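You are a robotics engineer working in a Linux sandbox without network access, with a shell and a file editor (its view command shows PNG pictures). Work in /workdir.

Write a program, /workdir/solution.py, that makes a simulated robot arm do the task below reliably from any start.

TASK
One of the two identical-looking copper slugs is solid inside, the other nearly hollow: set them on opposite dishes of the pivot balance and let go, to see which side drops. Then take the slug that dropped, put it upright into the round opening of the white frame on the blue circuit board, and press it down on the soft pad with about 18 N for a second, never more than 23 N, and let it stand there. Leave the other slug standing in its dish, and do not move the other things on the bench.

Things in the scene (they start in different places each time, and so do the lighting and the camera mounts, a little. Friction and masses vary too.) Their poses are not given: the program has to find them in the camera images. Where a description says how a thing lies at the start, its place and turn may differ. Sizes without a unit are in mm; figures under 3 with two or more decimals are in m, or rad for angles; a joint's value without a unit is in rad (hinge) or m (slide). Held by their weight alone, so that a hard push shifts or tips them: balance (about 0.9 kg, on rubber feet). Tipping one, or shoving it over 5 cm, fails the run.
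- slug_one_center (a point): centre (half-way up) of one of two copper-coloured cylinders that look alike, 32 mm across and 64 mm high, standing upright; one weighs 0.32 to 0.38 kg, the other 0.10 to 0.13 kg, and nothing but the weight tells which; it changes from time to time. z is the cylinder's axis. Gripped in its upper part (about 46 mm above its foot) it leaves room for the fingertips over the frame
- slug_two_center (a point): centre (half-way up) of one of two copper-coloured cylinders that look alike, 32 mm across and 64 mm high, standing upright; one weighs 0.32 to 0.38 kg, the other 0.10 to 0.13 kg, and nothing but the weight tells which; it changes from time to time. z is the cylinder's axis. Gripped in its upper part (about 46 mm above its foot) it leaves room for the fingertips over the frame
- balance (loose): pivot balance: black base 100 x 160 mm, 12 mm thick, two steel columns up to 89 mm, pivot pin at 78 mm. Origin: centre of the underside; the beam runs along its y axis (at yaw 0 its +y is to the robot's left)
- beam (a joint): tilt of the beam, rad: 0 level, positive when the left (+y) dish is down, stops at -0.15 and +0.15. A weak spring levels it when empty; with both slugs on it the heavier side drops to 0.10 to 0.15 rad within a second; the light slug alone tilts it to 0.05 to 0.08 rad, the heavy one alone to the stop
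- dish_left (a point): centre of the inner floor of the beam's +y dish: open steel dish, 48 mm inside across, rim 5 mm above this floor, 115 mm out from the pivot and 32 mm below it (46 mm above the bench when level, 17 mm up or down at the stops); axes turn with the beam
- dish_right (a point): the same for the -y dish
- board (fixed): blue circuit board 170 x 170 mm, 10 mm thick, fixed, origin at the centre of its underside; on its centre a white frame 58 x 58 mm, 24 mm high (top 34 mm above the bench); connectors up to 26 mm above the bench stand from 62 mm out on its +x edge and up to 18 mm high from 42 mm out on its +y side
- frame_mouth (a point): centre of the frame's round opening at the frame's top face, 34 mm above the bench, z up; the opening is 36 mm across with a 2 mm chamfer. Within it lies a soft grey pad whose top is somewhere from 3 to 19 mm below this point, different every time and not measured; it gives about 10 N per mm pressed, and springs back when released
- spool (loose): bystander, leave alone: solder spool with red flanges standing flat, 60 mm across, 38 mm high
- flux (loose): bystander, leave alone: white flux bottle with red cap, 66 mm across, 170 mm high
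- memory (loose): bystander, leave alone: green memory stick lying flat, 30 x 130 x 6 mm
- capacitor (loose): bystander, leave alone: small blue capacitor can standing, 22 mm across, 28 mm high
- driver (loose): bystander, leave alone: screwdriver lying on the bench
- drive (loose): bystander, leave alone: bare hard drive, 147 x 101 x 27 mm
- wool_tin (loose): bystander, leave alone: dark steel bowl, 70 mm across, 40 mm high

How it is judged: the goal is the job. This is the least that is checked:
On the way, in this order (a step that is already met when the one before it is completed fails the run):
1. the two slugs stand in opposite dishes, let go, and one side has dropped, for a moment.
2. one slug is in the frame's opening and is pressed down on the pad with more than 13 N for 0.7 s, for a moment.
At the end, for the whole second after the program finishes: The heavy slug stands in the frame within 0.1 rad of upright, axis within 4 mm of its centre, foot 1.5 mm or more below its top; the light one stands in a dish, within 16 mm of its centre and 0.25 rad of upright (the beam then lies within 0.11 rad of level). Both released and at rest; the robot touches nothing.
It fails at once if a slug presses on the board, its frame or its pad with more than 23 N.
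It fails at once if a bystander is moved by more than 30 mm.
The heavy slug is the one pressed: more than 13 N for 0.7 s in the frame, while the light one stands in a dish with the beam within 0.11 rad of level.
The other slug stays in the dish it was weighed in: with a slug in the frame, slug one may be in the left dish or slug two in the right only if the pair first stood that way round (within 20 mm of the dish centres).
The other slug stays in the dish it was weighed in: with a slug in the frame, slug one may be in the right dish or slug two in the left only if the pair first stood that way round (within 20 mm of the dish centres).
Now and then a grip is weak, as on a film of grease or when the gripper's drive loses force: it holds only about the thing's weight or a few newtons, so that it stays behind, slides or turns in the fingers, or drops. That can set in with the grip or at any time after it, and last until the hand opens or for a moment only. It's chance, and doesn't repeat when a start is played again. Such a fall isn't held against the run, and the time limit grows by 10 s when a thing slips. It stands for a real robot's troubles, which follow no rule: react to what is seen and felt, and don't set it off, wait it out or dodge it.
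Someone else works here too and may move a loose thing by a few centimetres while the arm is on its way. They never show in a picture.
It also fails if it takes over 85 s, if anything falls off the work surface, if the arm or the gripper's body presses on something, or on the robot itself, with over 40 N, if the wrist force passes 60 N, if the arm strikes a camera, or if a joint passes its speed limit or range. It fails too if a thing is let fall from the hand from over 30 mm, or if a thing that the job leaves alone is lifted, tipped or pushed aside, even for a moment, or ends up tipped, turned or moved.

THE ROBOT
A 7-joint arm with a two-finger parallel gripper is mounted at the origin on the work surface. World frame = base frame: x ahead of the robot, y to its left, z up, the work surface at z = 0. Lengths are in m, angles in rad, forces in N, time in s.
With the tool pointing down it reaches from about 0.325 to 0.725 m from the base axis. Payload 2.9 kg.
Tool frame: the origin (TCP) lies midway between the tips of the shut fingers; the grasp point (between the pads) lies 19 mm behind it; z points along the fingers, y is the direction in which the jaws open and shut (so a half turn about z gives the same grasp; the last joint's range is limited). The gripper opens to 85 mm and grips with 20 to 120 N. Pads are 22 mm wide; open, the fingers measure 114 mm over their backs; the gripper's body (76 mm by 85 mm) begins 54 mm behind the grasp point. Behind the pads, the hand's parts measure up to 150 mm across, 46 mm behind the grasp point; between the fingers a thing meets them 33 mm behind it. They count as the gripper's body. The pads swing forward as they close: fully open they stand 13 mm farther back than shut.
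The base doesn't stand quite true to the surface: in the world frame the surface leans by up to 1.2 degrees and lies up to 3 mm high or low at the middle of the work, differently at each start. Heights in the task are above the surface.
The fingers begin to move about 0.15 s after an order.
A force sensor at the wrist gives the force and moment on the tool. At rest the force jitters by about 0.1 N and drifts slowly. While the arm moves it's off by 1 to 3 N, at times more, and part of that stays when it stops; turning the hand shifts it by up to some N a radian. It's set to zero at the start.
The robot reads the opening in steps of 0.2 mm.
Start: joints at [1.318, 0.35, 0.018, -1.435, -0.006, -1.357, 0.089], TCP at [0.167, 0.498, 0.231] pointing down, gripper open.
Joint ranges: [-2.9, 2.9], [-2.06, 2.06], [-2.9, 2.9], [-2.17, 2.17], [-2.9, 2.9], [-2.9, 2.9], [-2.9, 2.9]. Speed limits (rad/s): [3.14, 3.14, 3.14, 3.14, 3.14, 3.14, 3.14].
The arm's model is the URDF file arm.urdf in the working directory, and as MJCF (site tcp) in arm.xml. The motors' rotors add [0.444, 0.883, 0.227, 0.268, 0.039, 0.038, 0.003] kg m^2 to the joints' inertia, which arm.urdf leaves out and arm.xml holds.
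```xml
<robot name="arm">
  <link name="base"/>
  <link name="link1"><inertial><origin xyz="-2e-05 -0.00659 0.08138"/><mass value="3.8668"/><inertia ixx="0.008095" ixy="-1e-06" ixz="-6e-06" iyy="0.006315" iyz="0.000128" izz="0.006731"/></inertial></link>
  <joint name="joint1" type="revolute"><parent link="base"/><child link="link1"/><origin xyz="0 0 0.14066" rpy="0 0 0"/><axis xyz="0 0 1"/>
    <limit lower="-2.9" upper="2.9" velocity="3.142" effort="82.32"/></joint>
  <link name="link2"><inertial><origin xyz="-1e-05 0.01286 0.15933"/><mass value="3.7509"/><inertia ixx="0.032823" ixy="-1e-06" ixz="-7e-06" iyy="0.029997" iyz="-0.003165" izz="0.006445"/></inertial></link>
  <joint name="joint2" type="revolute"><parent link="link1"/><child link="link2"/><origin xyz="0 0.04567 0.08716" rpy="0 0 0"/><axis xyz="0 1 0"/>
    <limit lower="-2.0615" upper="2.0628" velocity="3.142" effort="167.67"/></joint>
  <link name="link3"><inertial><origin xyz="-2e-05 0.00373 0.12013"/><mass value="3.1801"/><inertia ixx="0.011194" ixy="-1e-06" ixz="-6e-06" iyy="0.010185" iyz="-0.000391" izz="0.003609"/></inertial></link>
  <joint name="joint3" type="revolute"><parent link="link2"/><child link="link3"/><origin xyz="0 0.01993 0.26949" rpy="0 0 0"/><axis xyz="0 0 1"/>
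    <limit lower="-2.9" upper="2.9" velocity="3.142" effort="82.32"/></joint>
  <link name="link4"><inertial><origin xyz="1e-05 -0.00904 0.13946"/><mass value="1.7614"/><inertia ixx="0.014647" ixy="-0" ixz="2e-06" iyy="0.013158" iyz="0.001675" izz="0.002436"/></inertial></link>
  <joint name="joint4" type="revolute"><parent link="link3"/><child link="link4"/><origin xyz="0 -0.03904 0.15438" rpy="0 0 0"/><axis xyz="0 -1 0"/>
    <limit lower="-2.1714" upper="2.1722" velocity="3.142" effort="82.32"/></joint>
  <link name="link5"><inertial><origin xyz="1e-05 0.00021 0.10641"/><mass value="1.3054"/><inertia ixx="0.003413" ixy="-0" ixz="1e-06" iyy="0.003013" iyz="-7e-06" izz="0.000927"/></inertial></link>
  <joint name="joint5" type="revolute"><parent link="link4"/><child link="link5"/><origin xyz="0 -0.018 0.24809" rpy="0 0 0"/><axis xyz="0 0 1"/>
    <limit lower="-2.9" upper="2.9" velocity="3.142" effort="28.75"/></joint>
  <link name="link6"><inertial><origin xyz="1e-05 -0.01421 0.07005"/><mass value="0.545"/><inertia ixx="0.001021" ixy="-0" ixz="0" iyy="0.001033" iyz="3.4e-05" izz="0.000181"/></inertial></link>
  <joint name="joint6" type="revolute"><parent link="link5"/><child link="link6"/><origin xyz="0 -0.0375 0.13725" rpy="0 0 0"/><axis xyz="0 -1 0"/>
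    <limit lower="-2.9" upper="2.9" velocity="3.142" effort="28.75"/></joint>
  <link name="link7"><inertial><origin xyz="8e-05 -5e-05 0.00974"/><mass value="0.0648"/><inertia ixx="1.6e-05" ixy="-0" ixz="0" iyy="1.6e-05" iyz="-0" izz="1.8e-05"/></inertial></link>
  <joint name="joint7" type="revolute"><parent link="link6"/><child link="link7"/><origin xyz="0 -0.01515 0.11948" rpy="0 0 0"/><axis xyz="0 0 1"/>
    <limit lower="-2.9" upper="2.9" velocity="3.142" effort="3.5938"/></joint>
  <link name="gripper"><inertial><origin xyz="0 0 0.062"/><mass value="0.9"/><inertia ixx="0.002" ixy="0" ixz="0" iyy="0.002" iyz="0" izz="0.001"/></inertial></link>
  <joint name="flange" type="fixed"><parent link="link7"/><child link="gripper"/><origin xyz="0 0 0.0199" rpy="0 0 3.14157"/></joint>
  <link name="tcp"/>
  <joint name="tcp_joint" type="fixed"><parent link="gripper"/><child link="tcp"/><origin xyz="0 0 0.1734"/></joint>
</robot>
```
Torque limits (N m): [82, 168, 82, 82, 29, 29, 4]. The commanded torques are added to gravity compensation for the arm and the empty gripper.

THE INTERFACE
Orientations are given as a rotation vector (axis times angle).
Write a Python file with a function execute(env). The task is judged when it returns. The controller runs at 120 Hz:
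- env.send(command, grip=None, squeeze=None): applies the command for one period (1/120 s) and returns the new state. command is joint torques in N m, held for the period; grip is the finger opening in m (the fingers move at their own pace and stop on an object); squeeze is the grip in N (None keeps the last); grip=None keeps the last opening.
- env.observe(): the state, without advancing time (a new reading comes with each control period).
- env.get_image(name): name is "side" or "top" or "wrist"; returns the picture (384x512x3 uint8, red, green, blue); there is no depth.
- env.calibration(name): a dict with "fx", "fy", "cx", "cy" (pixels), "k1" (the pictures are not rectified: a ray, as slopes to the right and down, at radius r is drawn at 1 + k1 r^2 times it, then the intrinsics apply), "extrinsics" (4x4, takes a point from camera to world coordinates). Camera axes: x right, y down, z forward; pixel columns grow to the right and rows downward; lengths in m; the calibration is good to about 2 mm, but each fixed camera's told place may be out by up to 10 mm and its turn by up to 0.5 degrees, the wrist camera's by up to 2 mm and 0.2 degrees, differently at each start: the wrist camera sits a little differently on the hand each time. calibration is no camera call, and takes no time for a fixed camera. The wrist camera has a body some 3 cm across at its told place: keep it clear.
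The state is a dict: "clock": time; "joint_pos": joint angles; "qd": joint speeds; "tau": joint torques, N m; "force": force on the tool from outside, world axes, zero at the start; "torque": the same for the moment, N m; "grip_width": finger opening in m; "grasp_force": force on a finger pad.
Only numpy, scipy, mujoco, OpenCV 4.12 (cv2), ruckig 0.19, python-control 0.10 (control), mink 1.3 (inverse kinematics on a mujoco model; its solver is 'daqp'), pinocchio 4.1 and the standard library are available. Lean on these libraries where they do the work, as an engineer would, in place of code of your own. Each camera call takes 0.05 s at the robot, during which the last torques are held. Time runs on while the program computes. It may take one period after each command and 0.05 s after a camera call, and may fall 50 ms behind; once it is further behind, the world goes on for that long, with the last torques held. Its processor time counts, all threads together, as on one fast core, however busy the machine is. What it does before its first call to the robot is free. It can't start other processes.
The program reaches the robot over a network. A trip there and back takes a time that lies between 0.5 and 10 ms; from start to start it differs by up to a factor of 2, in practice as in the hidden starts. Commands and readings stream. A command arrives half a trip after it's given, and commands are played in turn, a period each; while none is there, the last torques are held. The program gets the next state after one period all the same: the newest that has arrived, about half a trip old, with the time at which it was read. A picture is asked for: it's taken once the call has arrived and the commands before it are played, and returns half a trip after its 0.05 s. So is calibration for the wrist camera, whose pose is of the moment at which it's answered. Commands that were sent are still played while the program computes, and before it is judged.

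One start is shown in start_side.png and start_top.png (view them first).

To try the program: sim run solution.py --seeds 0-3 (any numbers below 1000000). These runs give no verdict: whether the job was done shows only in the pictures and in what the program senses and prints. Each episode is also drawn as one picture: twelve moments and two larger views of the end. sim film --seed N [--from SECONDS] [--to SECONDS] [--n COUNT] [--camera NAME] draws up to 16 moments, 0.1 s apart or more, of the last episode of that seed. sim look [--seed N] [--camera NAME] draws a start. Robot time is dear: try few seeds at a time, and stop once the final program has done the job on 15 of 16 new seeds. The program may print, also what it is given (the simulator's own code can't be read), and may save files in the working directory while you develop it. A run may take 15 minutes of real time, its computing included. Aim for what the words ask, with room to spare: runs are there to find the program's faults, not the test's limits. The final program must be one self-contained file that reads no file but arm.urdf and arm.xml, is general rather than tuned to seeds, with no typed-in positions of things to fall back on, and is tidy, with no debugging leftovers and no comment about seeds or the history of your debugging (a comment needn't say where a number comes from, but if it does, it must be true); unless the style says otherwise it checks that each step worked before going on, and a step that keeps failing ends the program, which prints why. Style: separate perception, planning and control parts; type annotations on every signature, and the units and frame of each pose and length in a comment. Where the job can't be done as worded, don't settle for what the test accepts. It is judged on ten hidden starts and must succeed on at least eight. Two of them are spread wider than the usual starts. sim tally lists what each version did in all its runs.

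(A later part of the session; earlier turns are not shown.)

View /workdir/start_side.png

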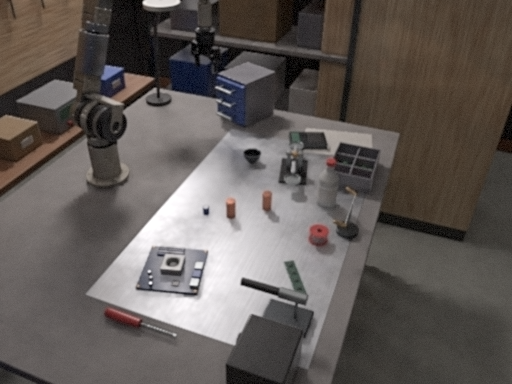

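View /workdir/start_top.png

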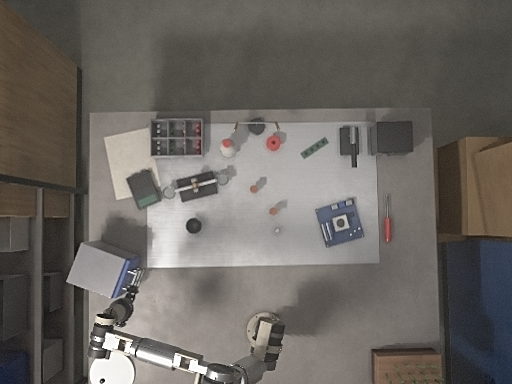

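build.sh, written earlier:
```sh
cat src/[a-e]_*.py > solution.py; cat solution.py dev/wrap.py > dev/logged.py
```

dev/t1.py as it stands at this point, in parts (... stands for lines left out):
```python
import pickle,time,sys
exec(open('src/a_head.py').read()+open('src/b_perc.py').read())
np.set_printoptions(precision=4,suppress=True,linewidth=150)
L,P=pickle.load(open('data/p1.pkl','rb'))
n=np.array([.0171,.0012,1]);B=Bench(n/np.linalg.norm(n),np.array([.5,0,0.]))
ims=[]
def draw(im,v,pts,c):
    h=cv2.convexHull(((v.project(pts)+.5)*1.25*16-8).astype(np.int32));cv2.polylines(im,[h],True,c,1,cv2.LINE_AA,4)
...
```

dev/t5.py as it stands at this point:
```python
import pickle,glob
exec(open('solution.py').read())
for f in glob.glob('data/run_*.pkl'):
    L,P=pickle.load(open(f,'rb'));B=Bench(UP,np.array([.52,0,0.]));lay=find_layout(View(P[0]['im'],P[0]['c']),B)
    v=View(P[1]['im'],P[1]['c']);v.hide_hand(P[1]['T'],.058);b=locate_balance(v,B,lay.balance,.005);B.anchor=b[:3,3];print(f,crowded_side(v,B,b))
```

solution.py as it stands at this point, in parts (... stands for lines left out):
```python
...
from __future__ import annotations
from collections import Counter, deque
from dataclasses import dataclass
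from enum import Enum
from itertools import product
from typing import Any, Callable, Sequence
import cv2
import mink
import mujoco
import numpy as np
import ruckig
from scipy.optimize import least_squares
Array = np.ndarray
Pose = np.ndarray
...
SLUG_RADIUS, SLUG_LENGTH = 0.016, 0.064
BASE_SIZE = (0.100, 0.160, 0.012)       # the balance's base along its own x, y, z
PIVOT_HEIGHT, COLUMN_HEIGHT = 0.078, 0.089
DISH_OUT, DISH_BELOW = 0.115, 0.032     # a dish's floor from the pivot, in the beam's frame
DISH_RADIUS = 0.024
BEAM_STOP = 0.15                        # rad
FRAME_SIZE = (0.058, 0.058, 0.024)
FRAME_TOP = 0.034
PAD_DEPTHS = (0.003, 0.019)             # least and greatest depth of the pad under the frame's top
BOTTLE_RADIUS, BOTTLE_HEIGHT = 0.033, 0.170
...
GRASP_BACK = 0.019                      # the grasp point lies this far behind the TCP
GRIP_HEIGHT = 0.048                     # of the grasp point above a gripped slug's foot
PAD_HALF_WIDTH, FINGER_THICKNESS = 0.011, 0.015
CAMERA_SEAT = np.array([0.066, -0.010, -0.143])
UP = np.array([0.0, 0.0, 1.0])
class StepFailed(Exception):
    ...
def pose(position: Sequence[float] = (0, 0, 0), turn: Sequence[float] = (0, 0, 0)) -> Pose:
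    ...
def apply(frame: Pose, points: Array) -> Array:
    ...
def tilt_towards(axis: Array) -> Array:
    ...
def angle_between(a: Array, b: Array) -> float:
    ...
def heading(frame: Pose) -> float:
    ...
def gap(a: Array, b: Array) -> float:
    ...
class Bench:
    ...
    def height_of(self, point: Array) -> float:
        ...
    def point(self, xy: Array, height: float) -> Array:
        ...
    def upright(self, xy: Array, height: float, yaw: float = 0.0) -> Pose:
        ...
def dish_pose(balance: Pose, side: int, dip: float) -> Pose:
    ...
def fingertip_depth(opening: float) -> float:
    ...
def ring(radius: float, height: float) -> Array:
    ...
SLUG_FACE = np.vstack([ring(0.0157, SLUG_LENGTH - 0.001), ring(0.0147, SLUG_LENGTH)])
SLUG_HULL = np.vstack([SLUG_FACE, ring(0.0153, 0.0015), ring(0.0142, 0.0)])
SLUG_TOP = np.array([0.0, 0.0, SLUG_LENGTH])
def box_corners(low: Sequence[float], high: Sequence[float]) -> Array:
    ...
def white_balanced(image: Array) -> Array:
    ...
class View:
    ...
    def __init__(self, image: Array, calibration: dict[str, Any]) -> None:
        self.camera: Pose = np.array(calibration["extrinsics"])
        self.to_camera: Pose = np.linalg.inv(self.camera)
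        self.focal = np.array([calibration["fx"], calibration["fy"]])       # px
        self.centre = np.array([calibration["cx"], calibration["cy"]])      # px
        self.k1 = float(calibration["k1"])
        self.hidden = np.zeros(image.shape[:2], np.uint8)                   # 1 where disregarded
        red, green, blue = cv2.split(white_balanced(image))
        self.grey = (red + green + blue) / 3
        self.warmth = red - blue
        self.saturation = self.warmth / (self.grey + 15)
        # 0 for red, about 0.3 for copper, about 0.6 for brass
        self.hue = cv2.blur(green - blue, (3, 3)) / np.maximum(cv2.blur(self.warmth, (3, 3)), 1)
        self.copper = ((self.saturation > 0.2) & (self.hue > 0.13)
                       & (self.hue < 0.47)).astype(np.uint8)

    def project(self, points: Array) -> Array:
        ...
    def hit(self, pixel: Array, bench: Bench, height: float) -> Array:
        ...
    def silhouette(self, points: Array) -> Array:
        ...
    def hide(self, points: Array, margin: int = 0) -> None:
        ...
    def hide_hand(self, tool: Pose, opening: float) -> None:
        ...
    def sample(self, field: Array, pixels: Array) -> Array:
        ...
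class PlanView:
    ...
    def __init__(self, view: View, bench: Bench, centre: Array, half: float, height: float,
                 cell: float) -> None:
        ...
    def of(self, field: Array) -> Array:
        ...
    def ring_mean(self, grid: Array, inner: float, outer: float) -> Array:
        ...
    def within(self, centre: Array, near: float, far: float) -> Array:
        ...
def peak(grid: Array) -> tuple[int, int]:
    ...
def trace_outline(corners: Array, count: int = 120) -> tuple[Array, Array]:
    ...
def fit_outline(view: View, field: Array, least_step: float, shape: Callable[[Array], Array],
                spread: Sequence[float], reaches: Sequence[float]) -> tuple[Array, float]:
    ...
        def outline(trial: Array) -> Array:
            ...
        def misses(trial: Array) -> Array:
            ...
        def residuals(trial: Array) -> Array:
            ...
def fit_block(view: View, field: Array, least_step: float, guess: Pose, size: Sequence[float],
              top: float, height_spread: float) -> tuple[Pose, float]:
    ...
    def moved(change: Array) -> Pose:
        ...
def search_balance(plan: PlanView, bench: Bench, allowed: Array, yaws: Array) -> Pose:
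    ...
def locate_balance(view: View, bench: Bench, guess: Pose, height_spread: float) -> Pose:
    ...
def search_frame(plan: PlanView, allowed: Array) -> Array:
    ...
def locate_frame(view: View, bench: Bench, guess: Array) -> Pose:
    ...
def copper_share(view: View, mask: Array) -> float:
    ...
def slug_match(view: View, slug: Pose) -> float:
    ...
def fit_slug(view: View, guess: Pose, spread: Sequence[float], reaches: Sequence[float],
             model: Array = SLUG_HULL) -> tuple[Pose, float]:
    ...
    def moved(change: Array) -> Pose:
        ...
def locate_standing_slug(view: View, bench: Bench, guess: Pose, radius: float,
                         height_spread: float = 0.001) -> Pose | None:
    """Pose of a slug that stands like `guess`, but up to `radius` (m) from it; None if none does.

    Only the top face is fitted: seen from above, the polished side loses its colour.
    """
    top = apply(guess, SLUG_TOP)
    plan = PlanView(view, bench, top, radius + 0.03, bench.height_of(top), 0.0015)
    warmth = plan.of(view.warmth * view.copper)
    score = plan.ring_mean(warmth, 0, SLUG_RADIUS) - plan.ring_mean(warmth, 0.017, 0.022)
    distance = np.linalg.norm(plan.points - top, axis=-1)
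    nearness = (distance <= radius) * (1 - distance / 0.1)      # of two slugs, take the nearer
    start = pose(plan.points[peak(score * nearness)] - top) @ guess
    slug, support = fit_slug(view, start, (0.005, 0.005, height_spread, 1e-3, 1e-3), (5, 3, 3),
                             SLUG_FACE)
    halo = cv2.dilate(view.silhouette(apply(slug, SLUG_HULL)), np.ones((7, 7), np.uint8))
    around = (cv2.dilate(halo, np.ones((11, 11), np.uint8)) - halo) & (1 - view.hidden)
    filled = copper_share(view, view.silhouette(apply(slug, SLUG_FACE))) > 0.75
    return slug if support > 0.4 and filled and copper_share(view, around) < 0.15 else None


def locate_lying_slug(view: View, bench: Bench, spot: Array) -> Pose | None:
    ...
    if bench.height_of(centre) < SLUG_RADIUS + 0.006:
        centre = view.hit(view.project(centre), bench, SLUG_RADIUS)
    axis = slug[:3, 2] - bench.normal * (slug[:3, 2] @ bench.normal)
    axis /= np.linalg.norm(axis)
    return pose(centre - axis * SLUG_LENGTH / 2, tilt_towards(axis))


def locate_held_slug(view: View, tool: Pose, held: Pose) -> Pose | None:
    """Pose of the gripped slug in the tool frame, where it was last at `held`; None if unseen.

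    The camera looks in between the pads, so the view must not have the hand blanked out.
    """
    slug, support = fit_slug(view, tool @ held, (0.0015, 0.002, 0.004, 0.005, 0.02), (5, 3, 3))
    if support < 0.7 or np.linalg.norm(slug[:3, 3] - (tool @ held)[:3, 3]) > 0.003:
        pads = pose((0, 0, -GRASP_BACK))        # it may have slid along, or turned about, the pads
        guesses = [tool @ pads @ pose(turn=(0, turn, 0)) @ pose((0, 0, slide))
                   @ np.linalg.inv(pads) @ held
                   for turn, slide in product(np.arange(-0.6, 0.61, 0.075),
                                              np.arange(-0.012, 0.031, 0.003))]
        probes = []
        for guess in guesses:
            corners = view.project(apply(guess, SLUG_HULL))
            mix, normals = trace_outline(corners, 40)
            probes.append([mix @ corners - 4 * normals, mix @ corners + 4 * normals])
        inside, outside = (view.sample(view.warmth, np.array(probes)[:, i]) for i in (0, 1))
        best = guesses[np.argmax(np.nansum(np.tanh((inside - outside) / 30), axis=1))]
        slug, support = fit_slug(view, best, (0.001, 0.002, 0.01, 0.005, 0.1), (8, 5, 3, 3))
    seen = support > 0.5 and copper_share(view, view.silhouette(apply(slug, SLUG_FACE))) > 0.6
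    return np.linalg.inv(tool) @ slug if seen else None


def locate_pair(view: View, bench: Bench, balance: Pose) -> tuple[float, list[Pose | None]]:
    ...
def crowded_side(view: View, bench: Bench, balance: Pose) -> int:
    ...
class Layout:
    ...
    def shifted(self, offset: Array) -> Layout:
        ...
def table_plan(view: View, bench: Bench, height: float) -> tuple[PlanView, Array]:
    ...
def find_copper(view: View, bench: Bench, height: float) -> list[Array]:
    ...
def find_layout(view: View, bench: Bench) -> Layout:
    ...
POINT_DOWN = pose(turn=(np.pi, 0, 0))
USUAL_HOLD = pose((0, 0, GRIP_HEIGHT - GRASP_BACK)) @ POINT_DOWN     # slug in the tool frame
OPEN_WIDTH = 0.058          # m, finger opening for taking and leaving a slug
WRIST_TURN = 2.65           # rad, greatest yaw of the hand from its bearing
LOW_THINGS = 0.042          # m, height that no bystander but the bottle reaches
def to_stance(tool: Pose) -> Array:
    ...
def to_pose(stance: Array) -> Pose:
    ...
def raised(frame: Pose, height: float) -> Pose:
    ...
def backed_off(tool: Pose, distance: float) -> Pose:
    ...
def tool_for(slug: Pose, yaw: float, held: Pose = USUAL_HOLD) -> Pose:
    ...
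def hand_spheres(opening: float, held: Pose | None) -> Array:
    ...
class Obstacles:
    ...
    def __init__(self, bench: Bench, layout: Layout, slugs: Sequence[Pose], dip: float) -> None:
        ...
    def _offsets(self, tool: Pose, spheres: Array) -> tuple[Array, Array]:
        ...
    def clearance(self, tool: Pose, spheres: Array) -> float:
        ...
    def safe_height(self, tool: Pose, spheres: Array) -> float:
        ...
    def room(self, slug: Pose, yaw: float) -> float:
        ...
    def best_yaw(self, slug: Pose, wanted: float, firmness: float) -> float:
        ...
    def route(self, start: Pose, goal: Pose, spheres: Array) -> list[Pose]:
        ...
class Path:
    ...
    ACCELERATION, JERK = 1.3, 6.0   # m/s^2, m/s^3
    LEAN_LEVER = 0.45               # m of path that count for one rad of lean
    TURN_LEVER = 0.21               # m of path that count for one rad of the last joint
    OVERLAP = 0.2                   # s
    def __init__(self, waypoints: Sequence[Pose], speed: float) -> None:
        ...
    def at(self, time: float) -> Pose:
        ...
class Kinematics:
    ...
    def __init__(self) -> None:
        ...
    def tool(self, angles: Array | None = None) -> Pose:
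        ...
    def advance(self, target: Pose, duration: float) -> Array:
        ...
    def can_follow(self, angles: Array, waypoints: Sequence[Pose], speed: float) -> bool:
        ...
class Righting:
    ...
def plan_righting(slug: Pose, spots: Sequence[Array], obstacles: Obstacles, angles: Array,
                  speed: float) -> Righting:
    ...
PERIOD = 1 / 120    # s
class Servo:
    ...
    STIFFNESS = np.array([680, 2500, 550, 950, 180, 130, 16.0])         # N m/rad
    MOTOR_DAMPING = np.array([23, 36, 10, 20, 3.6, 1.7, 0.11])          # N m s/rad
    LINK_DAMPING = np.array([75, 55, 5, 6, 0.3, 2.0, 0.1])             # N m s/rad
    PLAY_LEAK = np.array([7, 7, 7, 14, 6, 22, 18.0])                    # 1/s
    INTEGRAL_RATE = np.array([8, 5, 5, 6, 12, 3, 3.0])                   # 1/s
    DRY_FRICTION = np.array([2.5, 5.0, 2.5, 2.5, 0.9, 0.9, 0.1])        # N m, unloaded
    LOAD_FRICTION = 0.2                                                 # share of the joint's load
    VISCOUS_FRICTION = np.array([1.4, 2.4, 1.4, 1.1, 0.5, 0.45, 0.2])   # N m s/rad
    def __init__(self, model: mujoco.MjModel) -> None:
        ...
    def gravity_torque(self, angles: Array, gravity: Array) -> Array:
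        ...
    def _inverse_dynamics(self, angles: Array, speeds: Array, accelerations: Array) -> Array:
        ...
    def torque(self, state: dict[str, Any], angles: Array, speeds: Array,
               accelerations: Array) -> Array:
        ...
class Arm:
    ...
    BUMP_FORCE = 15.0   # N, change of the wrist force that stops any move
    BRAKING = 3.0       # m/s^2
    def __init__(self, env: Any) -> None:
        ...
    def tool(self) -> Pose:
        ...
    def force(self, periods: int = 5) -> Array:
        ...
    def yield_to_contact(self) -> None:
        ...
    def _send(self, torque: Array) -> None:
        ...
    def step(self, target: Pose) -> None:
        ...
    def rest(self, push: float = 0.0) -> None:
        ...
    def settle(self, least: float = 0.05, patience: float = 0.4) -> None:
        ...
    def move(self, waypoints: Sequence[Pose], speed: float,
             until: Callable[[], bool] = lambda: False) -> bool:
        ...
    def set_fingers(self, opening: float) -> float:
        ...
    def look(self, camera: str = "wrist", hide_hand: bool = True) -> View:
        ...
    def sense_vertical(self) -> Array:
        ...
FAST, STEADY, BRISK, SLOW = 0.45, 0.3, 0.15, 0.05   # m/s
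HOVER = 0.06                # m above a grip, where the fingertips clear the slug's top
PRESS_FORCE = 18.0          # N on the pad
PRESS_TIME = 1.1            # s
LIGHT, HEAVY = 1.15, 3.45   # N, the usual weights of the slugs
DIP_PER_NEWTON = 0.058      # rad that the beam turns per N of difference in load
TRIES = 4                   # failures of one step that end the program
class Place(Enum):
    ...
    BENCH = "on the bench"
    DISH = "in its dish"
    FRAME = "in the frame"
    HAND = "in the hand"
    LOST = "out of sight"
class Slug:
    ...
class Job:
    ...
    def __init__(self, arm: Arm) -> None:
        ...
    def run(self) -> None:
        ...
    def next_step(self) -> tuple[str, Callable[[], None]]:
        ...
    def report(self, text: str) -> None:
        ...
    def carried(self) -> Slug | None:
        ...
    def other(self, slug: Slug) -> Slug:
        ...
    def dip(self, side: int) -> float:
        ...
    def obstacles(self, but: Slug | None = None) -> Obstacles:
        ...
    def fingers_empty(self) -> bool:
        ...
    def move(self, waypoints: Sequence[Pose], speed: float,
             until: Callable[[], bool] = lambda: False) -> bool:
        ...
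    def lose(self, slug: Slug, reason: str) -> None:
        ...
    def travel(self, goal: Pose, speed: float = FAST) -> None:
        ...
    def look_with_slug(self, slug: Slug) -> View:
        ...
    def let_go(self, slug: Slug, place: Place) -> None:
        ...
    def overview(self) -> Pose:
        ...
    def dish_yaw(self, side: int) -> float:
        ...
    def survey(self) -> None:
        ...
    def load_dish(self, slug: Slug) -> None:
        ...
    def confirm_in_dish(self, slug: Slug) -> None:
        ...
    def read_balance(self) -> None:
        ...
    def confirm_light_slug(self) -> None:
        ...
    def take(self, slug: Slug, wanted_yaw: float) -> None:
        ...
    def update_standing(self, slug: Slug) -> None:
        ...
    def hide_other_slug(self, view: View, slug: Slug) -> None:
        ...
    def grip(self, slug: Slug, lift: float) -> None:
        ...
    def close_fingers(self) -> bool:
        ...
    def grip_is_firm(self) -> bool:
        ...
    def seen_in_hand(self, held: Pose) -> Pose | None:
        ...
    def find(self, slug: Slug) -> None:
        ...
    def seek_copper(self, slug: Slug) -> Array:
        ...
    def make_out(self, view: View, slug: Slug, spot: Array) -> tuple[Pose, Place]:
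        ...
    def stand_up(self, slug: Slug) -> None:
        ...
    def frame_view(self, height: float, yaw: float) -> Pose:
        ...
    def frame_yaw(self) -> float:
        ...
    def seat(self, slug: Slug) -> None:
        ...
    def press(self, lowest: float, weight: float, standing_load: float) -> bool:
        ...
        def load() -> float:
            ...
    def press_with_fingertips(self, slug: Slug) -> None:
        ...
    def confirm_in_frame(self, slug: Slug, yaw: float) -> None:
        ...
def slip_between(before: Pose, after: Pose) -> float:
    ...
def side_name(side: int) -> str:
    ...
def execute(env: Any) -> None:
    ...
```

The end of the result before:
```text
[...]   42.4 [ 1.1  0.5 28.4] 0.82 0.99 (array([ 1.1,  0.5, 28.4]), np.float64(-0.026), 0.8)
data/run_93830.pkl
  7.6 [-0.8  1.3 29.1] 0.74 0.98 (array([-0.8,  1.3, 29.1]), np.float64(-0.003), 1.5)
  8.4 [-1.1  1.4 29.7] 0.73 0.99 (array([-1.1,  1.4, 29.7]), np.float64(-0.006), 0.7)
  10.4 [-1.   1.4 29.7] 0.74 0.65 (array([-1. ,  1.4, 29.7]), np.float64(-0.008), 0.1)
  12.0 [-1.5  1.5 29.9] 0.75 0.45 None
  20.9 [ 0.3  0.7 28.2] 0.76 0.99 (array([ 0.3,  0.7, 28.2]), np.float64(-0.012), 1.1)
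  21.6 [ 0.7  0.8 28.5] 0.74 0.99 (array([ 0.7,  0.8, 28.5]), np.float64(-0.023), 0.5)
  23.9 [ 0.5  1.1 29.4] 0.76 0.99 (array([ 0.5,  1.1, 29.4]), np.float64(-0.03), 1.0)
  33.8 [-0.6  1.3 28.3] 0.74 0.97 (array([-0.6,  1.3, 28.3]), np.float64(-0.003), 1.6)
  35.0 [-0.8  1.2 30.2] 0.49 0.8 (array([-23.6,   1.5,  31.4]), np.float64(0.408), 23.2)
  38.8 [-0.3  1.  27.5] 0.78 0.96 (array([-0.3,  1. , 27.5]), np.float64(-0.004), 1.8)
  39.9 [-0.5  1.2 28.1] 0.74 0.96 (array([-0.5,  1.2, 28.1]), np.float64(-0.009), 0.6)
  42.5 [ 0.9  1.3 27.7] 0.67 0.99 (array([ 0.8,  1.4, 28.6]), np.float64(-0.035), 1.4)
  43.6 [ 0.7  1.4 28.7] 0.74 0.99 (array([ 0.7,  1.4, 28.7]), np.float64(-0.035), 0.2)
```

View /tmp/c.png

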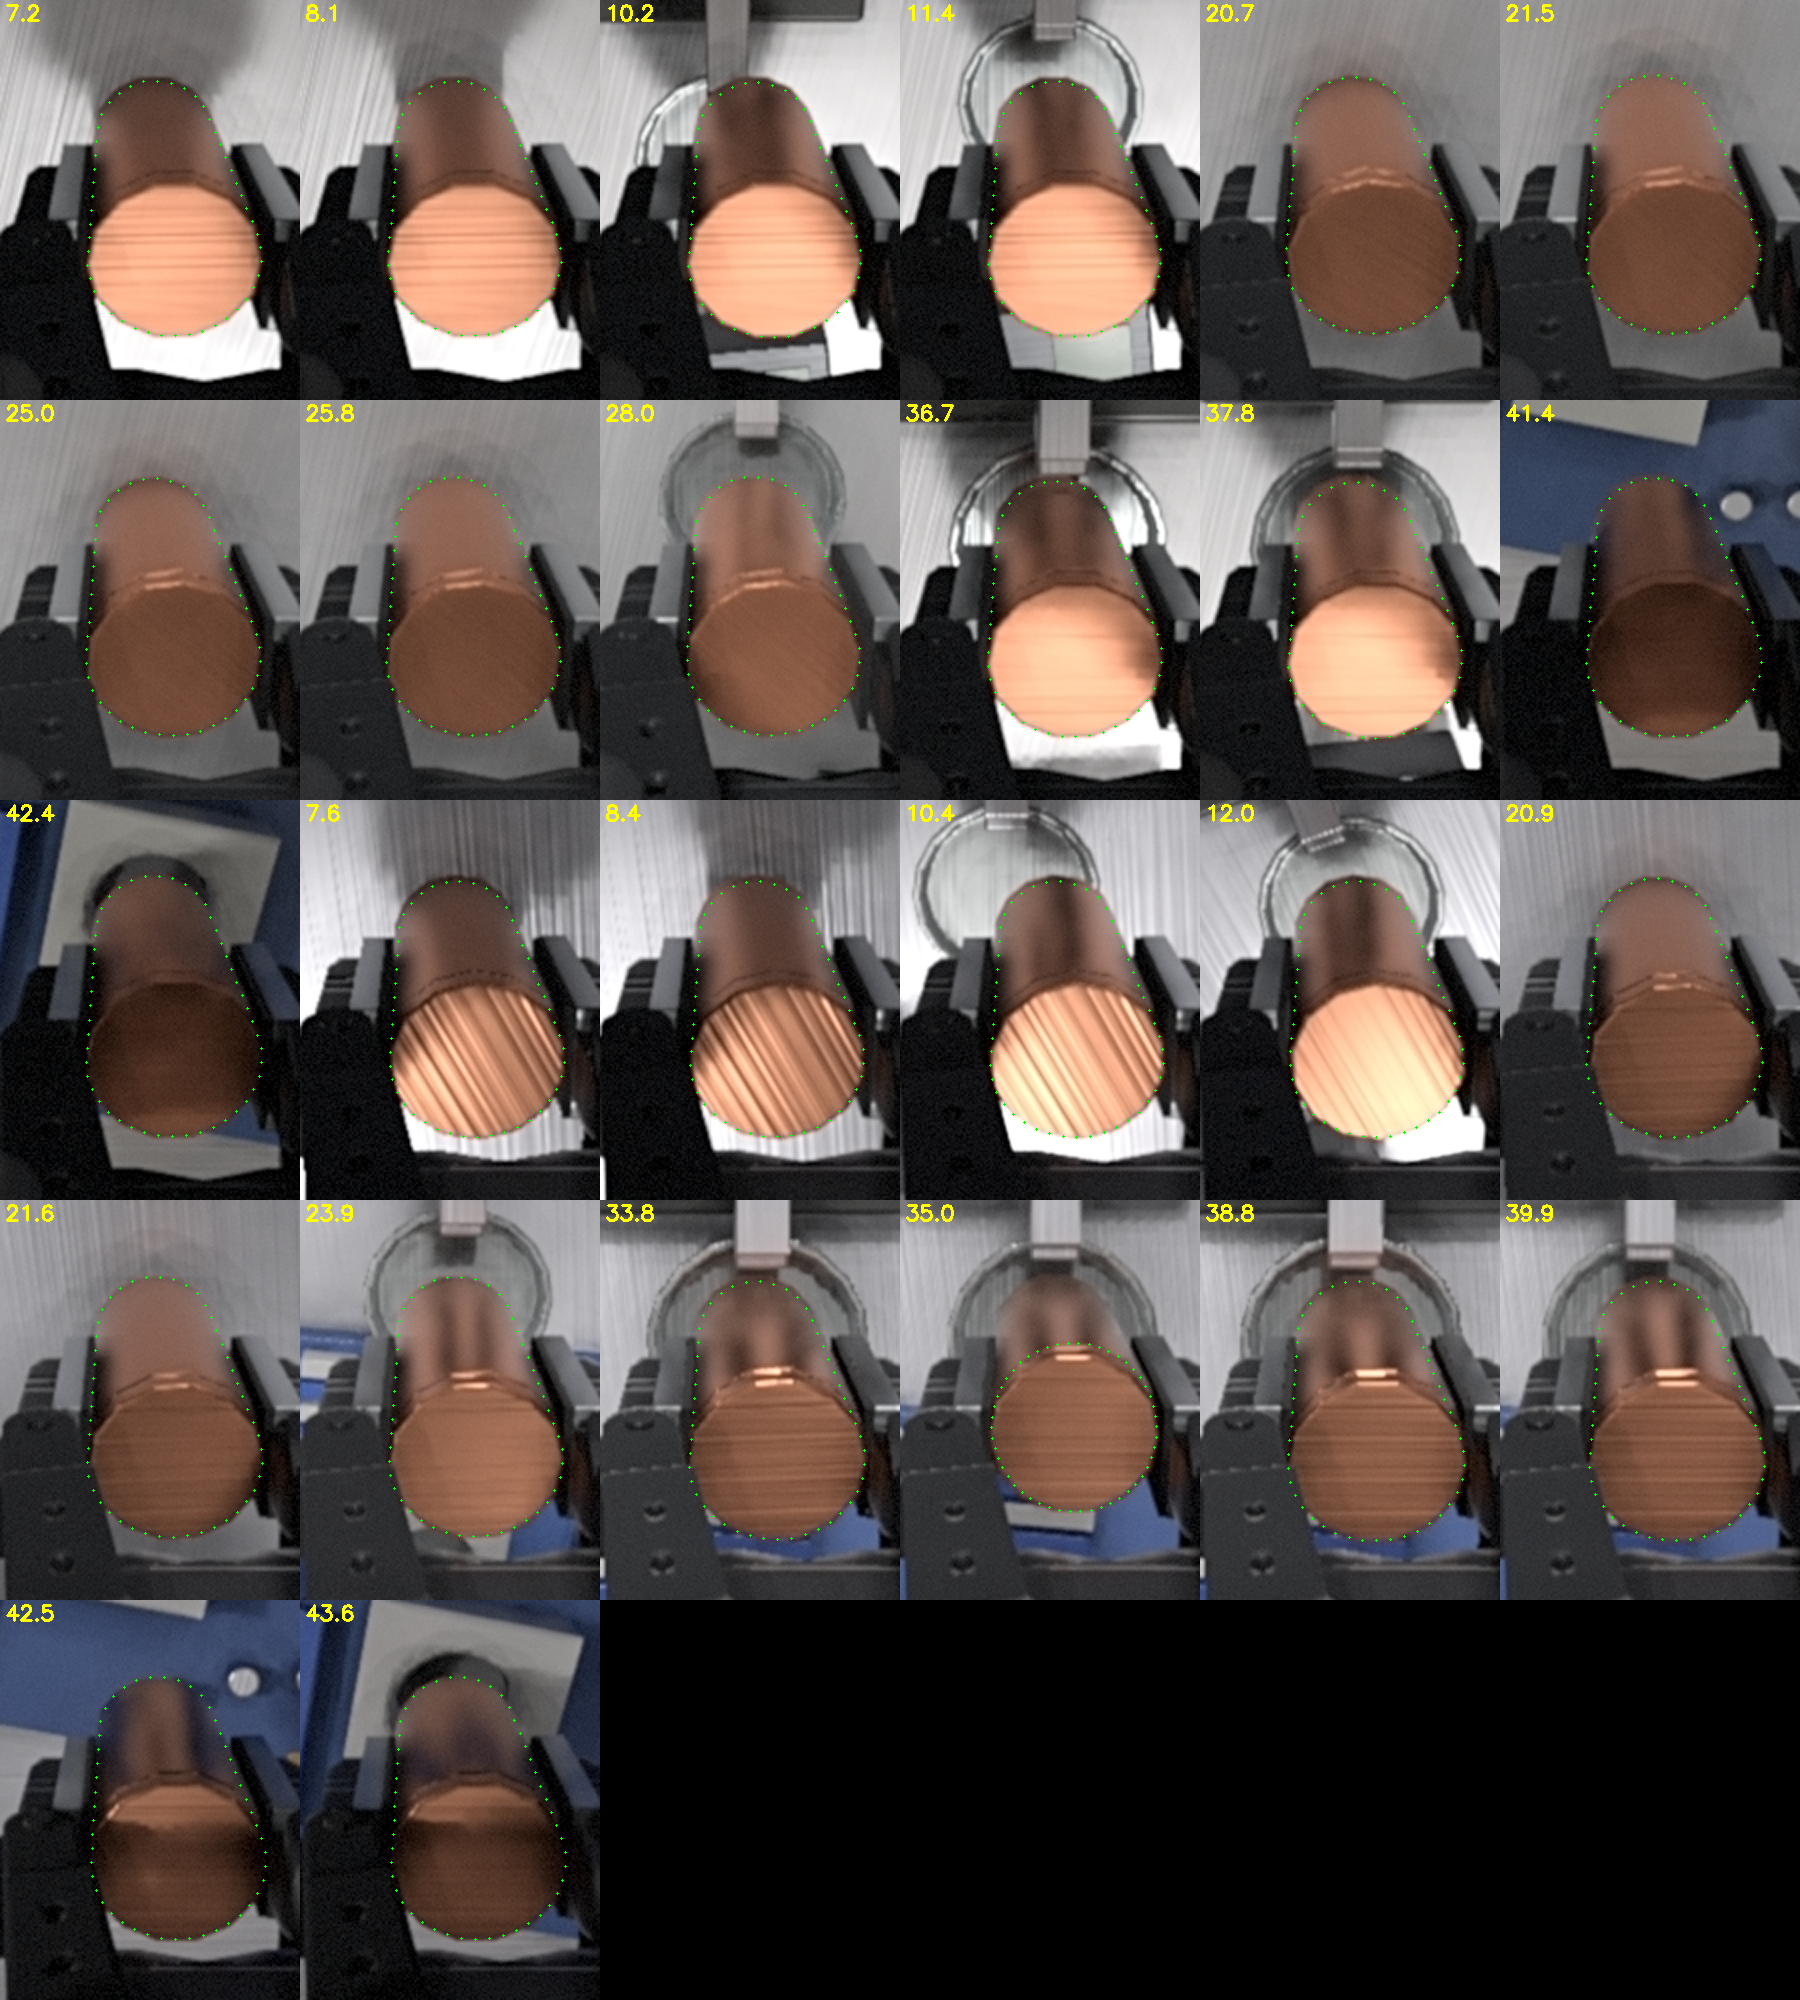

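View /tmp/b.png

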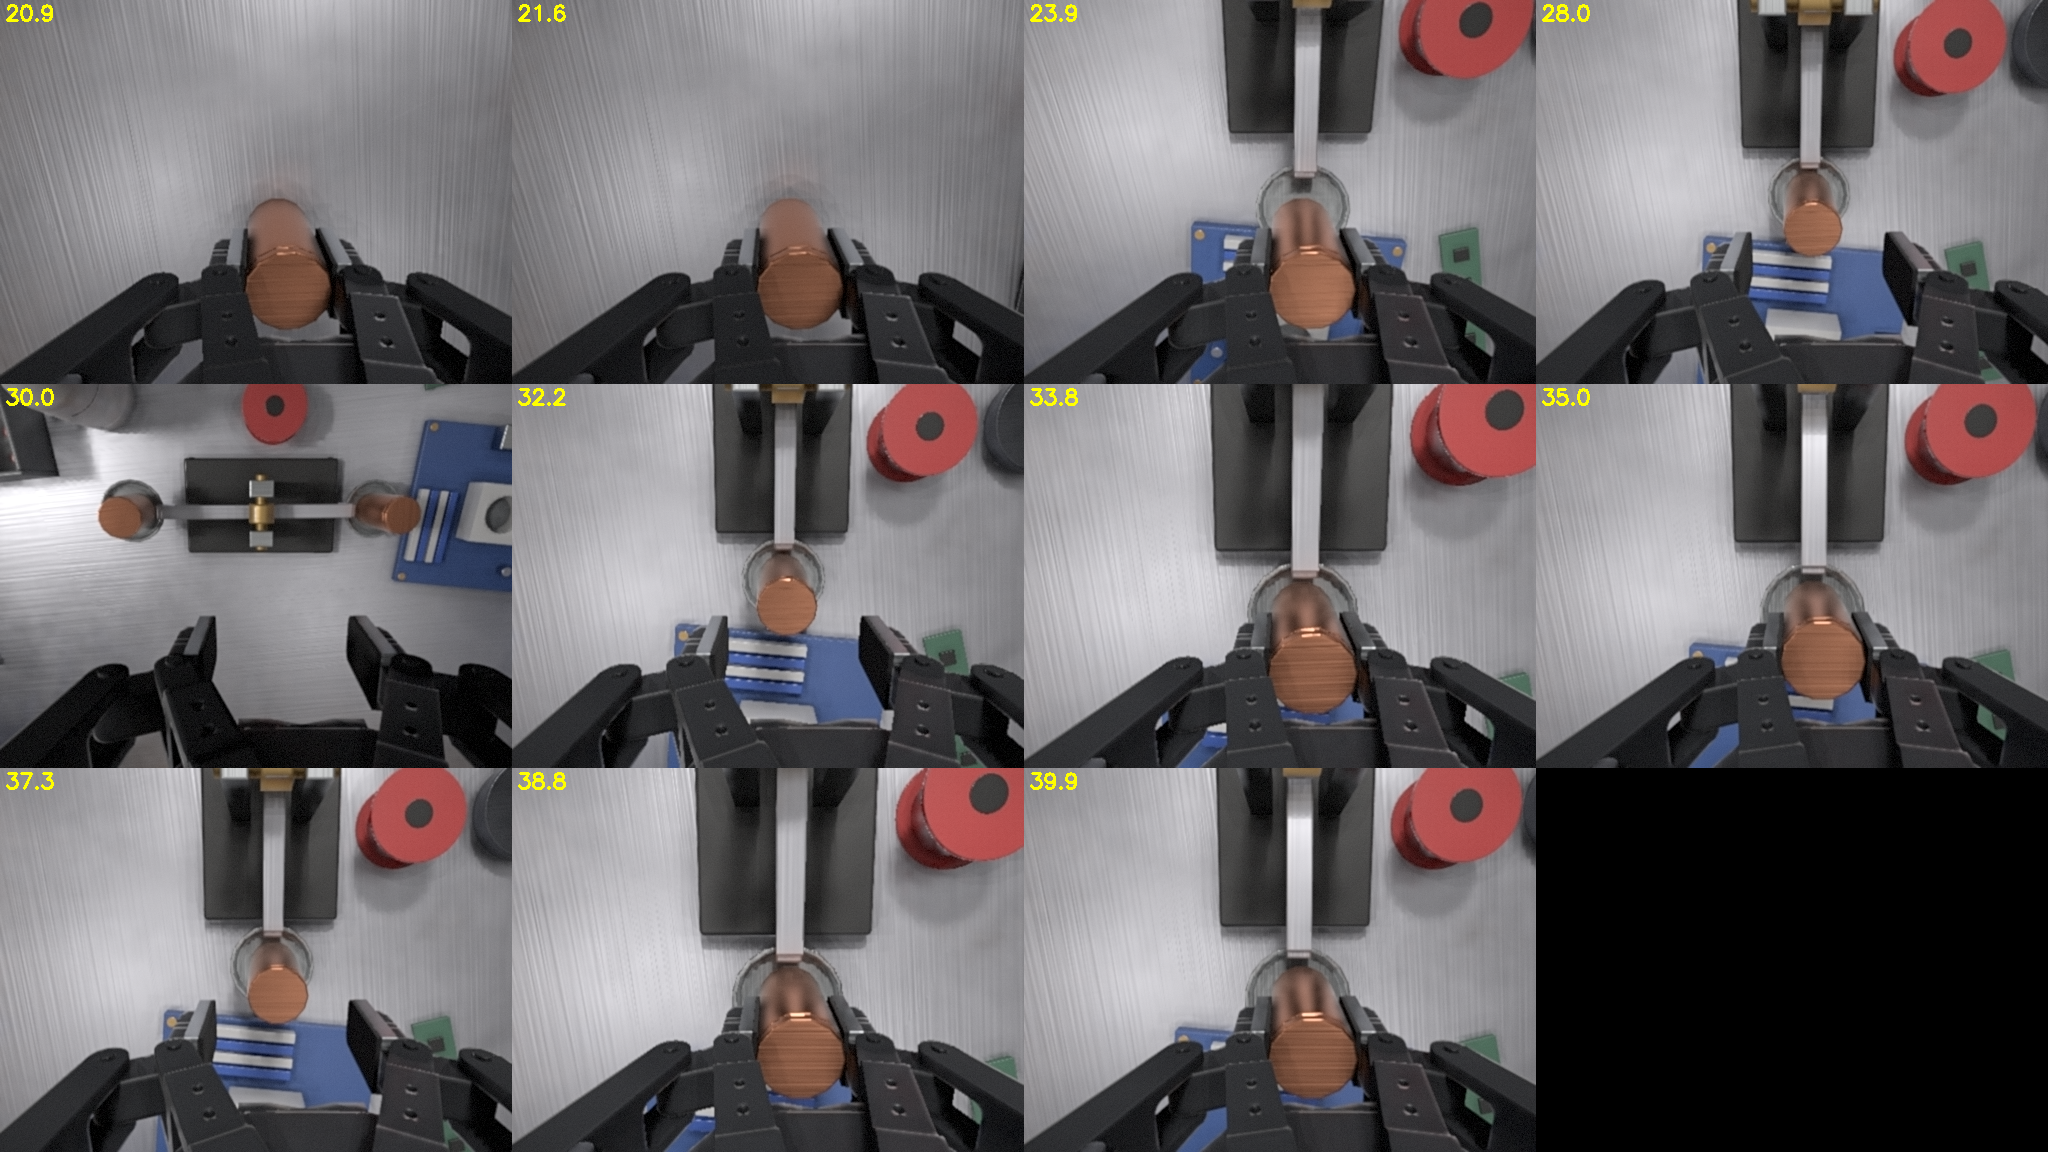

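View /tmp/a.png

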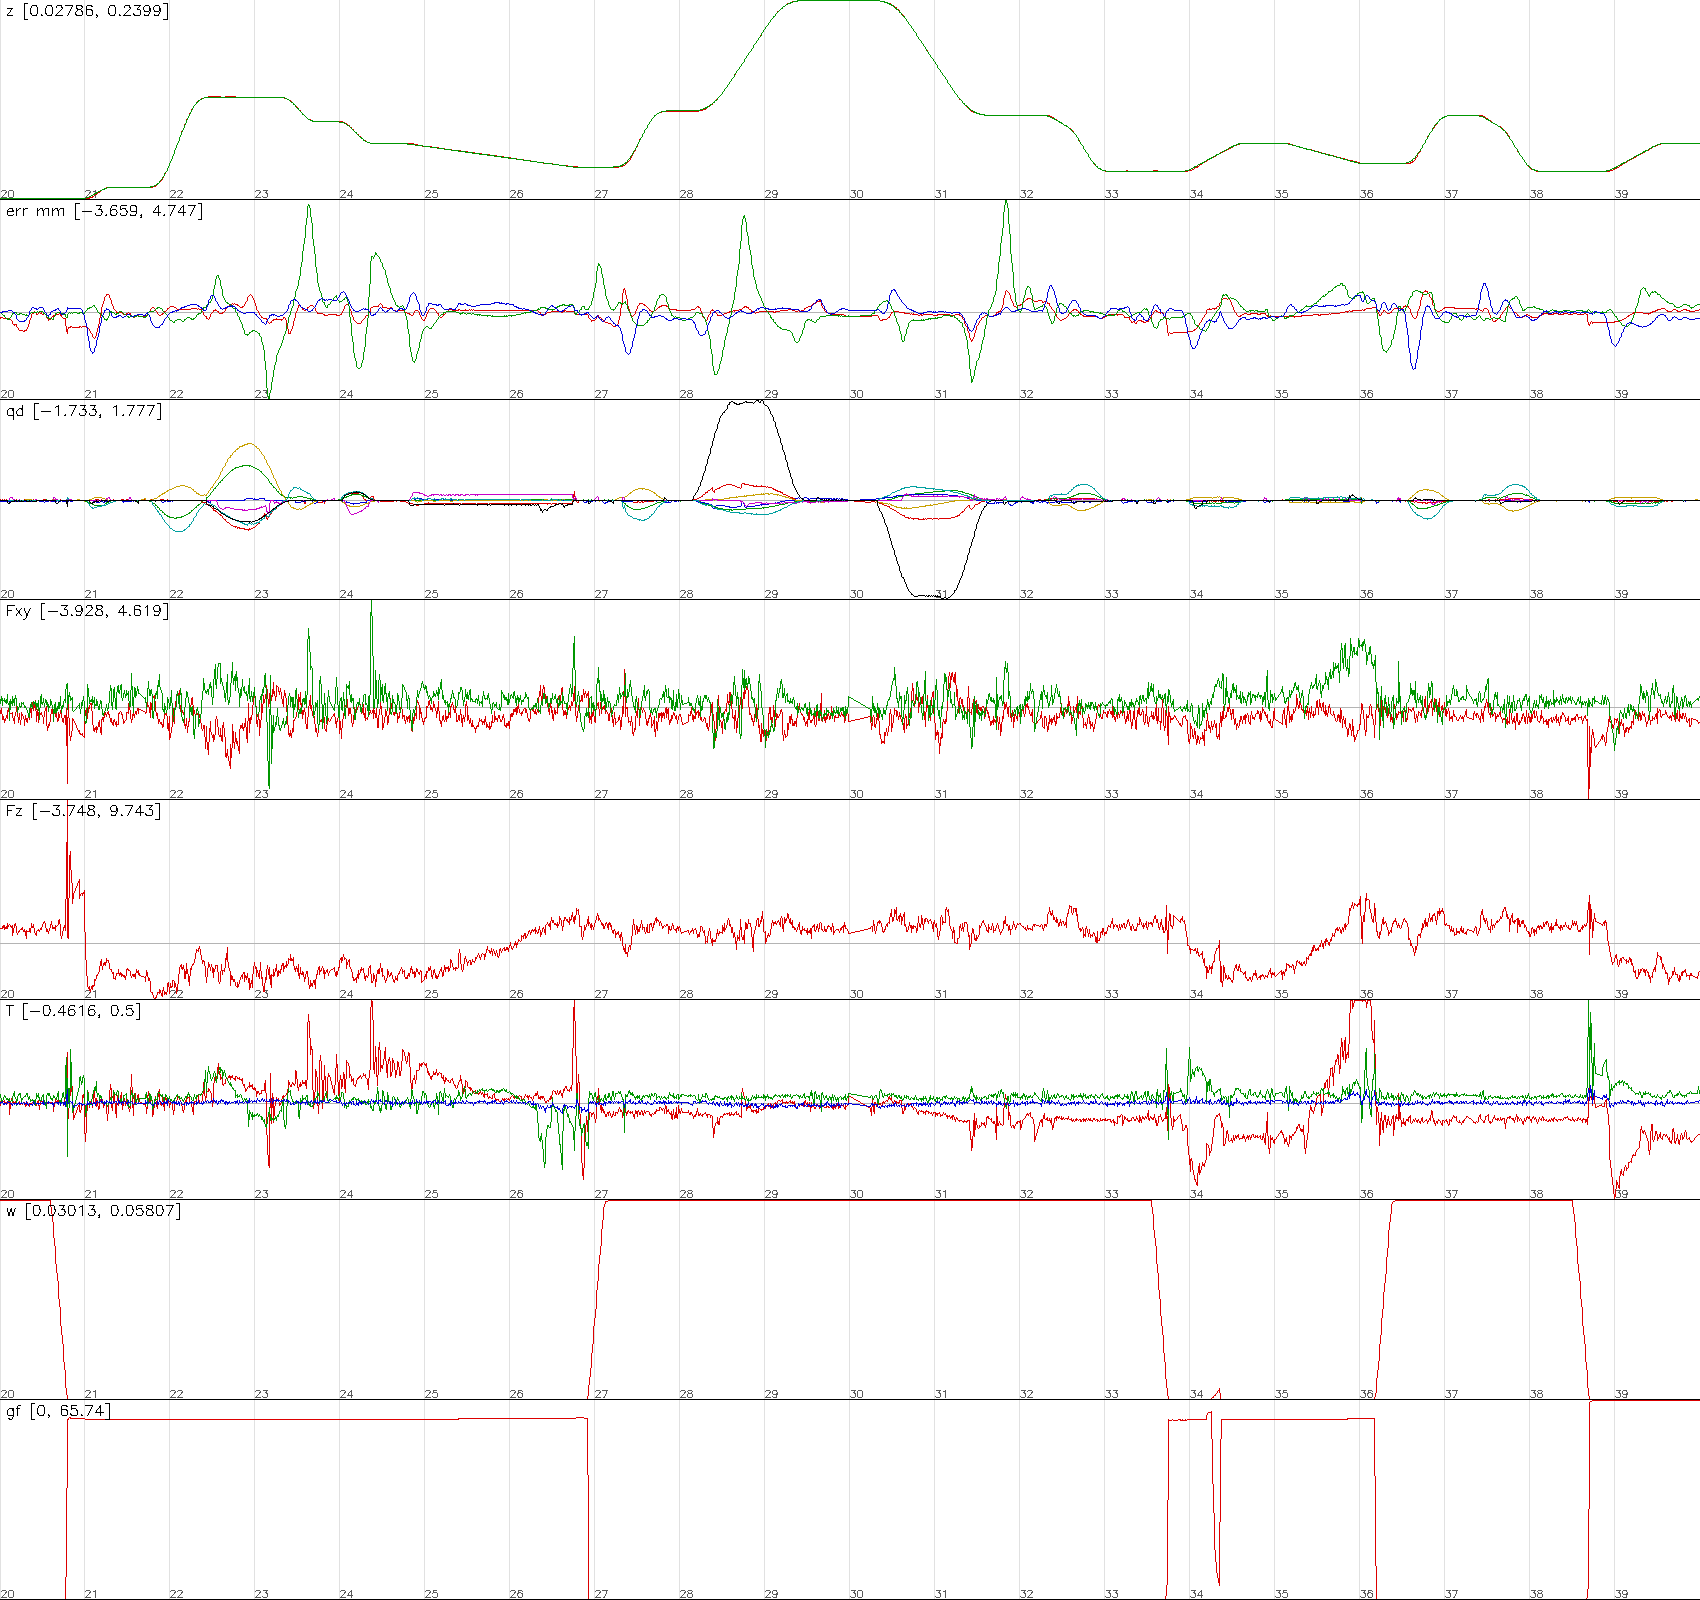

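```bash
cd /workdir; python - <<'E'
s=open('src/b_perc.py').read()
s=s.replace('''        self.copper = ((self.saturation > 0.2) & (self.hue > 0.13)
                       & (self.hue < 0.47)).astype(np.uint8)
''','''        tinted = (self.saturation > 0.2) & (self.hue < 0.47)
        glaring = (image[..., 0] > 238) & (image[..., 2] < 205)     # red is clipped: looks yellow
        self.copper = ((tinted | glaring) & (self.hue > 0.13)).astype(np.uint8)
''')
a=s.index('        pads = pose((0, 0, -GRASP_BACK))');b=s.index('    seen = support > 0.5')
s=s[:a]+'''        slug, support = fit_slug(view, search_slipped_slug(view, tool, held),
                                 (0.001, 0.002, 0.005, 0.005, 0.05), (6, 4, 3))
'''+s[b:]
s=s.replace('''def locate_held_slug(''','''def search_slipped_slug(view: View, tool: Pose, held: Pose) -> Pose:
    """Rough pose of a slug that has slid along, or turned about, the pads from `held` (tool frame)."""
    pads = pose((0, 0, -GRASP_BACK))
    slips = list(product(np.arange(-0.6, 0.61, 0.06), np.arange(-0.012, 0.031, 0.002)))
    guesses = [tool @ pads @ pose(turn=(0, turn, 0)) @ pose((0, 0, slide)) @ np.linalg.inv(pads)
               @ held for turn, slide in slips]
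    probes, lengths = [], []
    for guess in guesses:
        corners = view.project(apply(guess, SLUG_HULL))
        mix, normals = trace_outline(corners, 40)
        probes.append([mix @ corners - 3 * normals, mix @ corners + 3 * normals])
        lengths.append(cv2.arcLength((mix @ corners).astype(np.float32), True))
    inside, outside = (view.sample(view.warmth, np.array(probes)[:, i]) for i in (0, 1))
    evidence = np.tanh((inside - outside) / 12) - np.tanh(np.maximum(outside, 0) / 25)
    return guesses[np.argmax(np.nansum(evidence, axis=1) * lengths)]


def locate_held_slug(''')
s=s.replace("if support < 0.7 or np.linalg.norm(slug[:3, 3] - (tool @ held)[:3, 3]) > 0.003:","if support < 0.63 or np.linalg.norm(slug[:3, 3] - (tool @ held)[:3, 3]) > 0.003:")
s=s.replace("SLUG_FACE))) > 0.6","SLUG_FACE))) > 0.5").replace("SLUG_FACE))) > 0.75","SLUG_FACE))) > 0.6")
open('src/b_perc.py','w').write(s)
E
sh build.sh
cat > dev/t7.py <<'E'
import pickle,glob,sys
exec(open('solution.py').read())
np.set_printoptions(precision=1,suppress=True,linewidth=170)
rng=np.random.default_rng(0);errs=[];cs=[]
for f in sorted(glob.glob('data/run_*.pkl')):
    L,P=pickle.load(open(f,'rb'));B=Bench(UP,np.array([.52,0,0.]))
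    gf=[(round(l['clock'],2),round(l['grasp_force'],1)) for a,l in zip(L,L[12:]) if l['grip']==0 and a['grip']==0 and l['grip_width']<.033 and a['grip_width']<.033 and l['grasp_force']<45]
    print(f,'weak',gf[:2],gf[-1:],len(gf))
    for p in P:
        if p['n']!='wrist' or not .027<p['s']['grip_width']<.035: continue
        v=View(p['im'],p['c']);T=p['T'];h=locate_held_slug(v,T,USUAL_HOLD)
        if h is None: print('  none',p['s']['clock']);continue
        cs.append(copper_share(v,v.silhouette(apply(T@h,SLUG_FACE))))
        if slip_between(h,USUAL_HOLD)>.003: print('  slip %.1f'%p['s']['clock'],h[:3,3]*1e3,round(h[0,2],3))
        pads=pose((0,0,-GRASP_BACK));sl,tu=rng.uniform(-.02,.005),rng.uniform(-.15,.15)
        g=pads@pose((0,0,sl))@pose(turn=(0,tu,0))@np.linalg.inv(pads)@h;n=locate_held_slug(v,T,g)
        e=99 if n is None else slip_between(n,h)*1e3;errs.append(e)
        if e>2.5: print('  bad %.1f'%p['s']['clock'],round(sl,3),round(tu,2),None if n is None else (n-h)[:3,3]*1e3)
print(len(errs),np.percentile(errs,[50,90,100]),min(cs))
E
python dev/t7.py
cat > dev/t8.py <<'E'
import pickle,glob,sys
exec(open('solution.py').read())
np.set_printoptions(precision=1,suppress=True,linewidth=170)
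L,P=pickle.load(open('data/run_93830.pkl','rb'));m=Servo(mujoco.MjModel.from_xml_path('arm.xml'))
A=np.transpose([m.gravity_torque(L[20]['joint_pos'],a) for a in np.eye(3)]);g=np.linalg.lstsq(A,np.mean([l['tau'] for l in L[6:30]],0),rcond=None)[0]
B=Bench(-g/np.linalg.norm(g),np.array([.52,0,0.]));b=find_layout(View(P[0]['im'],P[0]['c']),B).balance
for i,p in enumerate(P[1:]):
    t=p['s']['clock']
    if not(i==0 or 10<t<16 or 23<t<40): continue
    v=View(p['im'],p['c']);v.hide_hand(p['T'],p['s']['grip_width']);b=locate_balance(v,B,b,.003 if i==0 else .0005)
    if i==0:B.anchor=b[:3,3]
    o=[]
    if p['s']['grip_width']>.05 and t>23:
      for dip in (.1,.133):
        d=dish_pose(b,-1,dip);s=locate_standing_slug(v,B,d,.02,.002);o.append(None if s is None else (np.linalg.inv(d)@s)[:3,3]*1e3)
    print(round(t,1),b[:3,3]*1e3,round(heading(b),3),o)
E
python dev/t8.py
```

```text
data/run_10398.pkl weak [] [] 0
data/run_27257.pkl weak [] [] 0
data/run_53329.pkl weak [] [] 0
  bad 31.8 -0.005 -0.05 [2.9 0.1 0.5]
data/run_59071.pkl weak [(7.03, 33.3), (7.04, 23.9)] [(68.22, 0.0)] 614
  bad 30.8 -0.0 -0.08 [-4.1  0.1  0.1]
  bad 33.0 0.002 -0.13 [-6.8 -0.1 -0.4]
data/run_72306.pkl weak [] [] 0
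data/run_7661.pkl weak [] [] 0
  bad 31.1 0.003 0.14 [5.2 0.3 1.6]
data/run_93830.pkl weak [(34.27, 44.1), (34.28, 32.2)] [(34.36, 4.4)] 11
  bad 8.4 0.002 0.1 [3.4 0.3 1.4]
  slip 35.0 [-0.8  1.4 35.6] 0.018
  bad 35.0 -0.002 -0.15 [-7.8 -0.1 -0.8]
  bad 39.9 0.003 -0.13 [-7.5  0.3  0.8]
data/run_95109.pkl weak [(7.31, 33.8), (21.28, 30.0)] [(69.96, 0.0)] 584
  bad 32.7 0.002 -0.08 [-4.5  0.   0.3]
data/run_96613.pkl weak [(20.83, 41.1), (20.84, 32.0)] [(22.19, 19.5)] 156
  bad 7.2 0.004 -0.04 [2.8 0.1 0.6]
  bad 8.1 -0.006 0.03 [2.8 0.1 0.4]
  bad 37.8 0.002 -0.13 [-6.8 -0.1 -0.6]
data/run_9985.pkl weak [] [] 0
  bad 6.9 -0.001 -0.06 [-2.8  0.   0. ]
  bad 22.1 0.002 0.09 [2.7 0.4 1.7]
  bad 35.8 0.002 -0.08 [-3.5 -0.1 -0.5]
92 [0.7 3.2 7.8] 0.92491215091548
3.7 [673.7  43.7  -0.2] -0.098 []
10.4 [686.6  39.8  -0.2] -0.098 []
12.0 [686.6  40.6  -0.2] -0.098 []
15.4 [686.5  40.5  -0.1] -0.1 []
23.9 [688.7  40.8  -0.2] -0.1 []
28.0 [688.   33.2  -0.3] -0.099 [array([-0.7,  8.2, -1.9]), array([-0.5,  7.6, -0.8])]
30.0 [688.2  38.9  -0.2] -0.099 [array([-0.5,  1.7, -0.3]), array([-0.9,  0.3,  0.1])]
32.2 [688.   33.1  -0.3] -0.099 [array([-0.8,  8.4, -1.9]), array([-0.4,  8. , -1. ])]
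33.8 [687.9  32.9  -0.3] -0.099 []
35.0 [688.   33.6  -0.3] -0.099 []
37.3 [688.1  34.4  -0.3] -0.099 [array([ 0.4,  6.7, -1.9]), array([ 0.7,  6.4, -0.6])]
38.8 [687.8  32.7  -0.3] -0.099 []
39.9 [687.9  32.7  -0.4] -0.1 []
```

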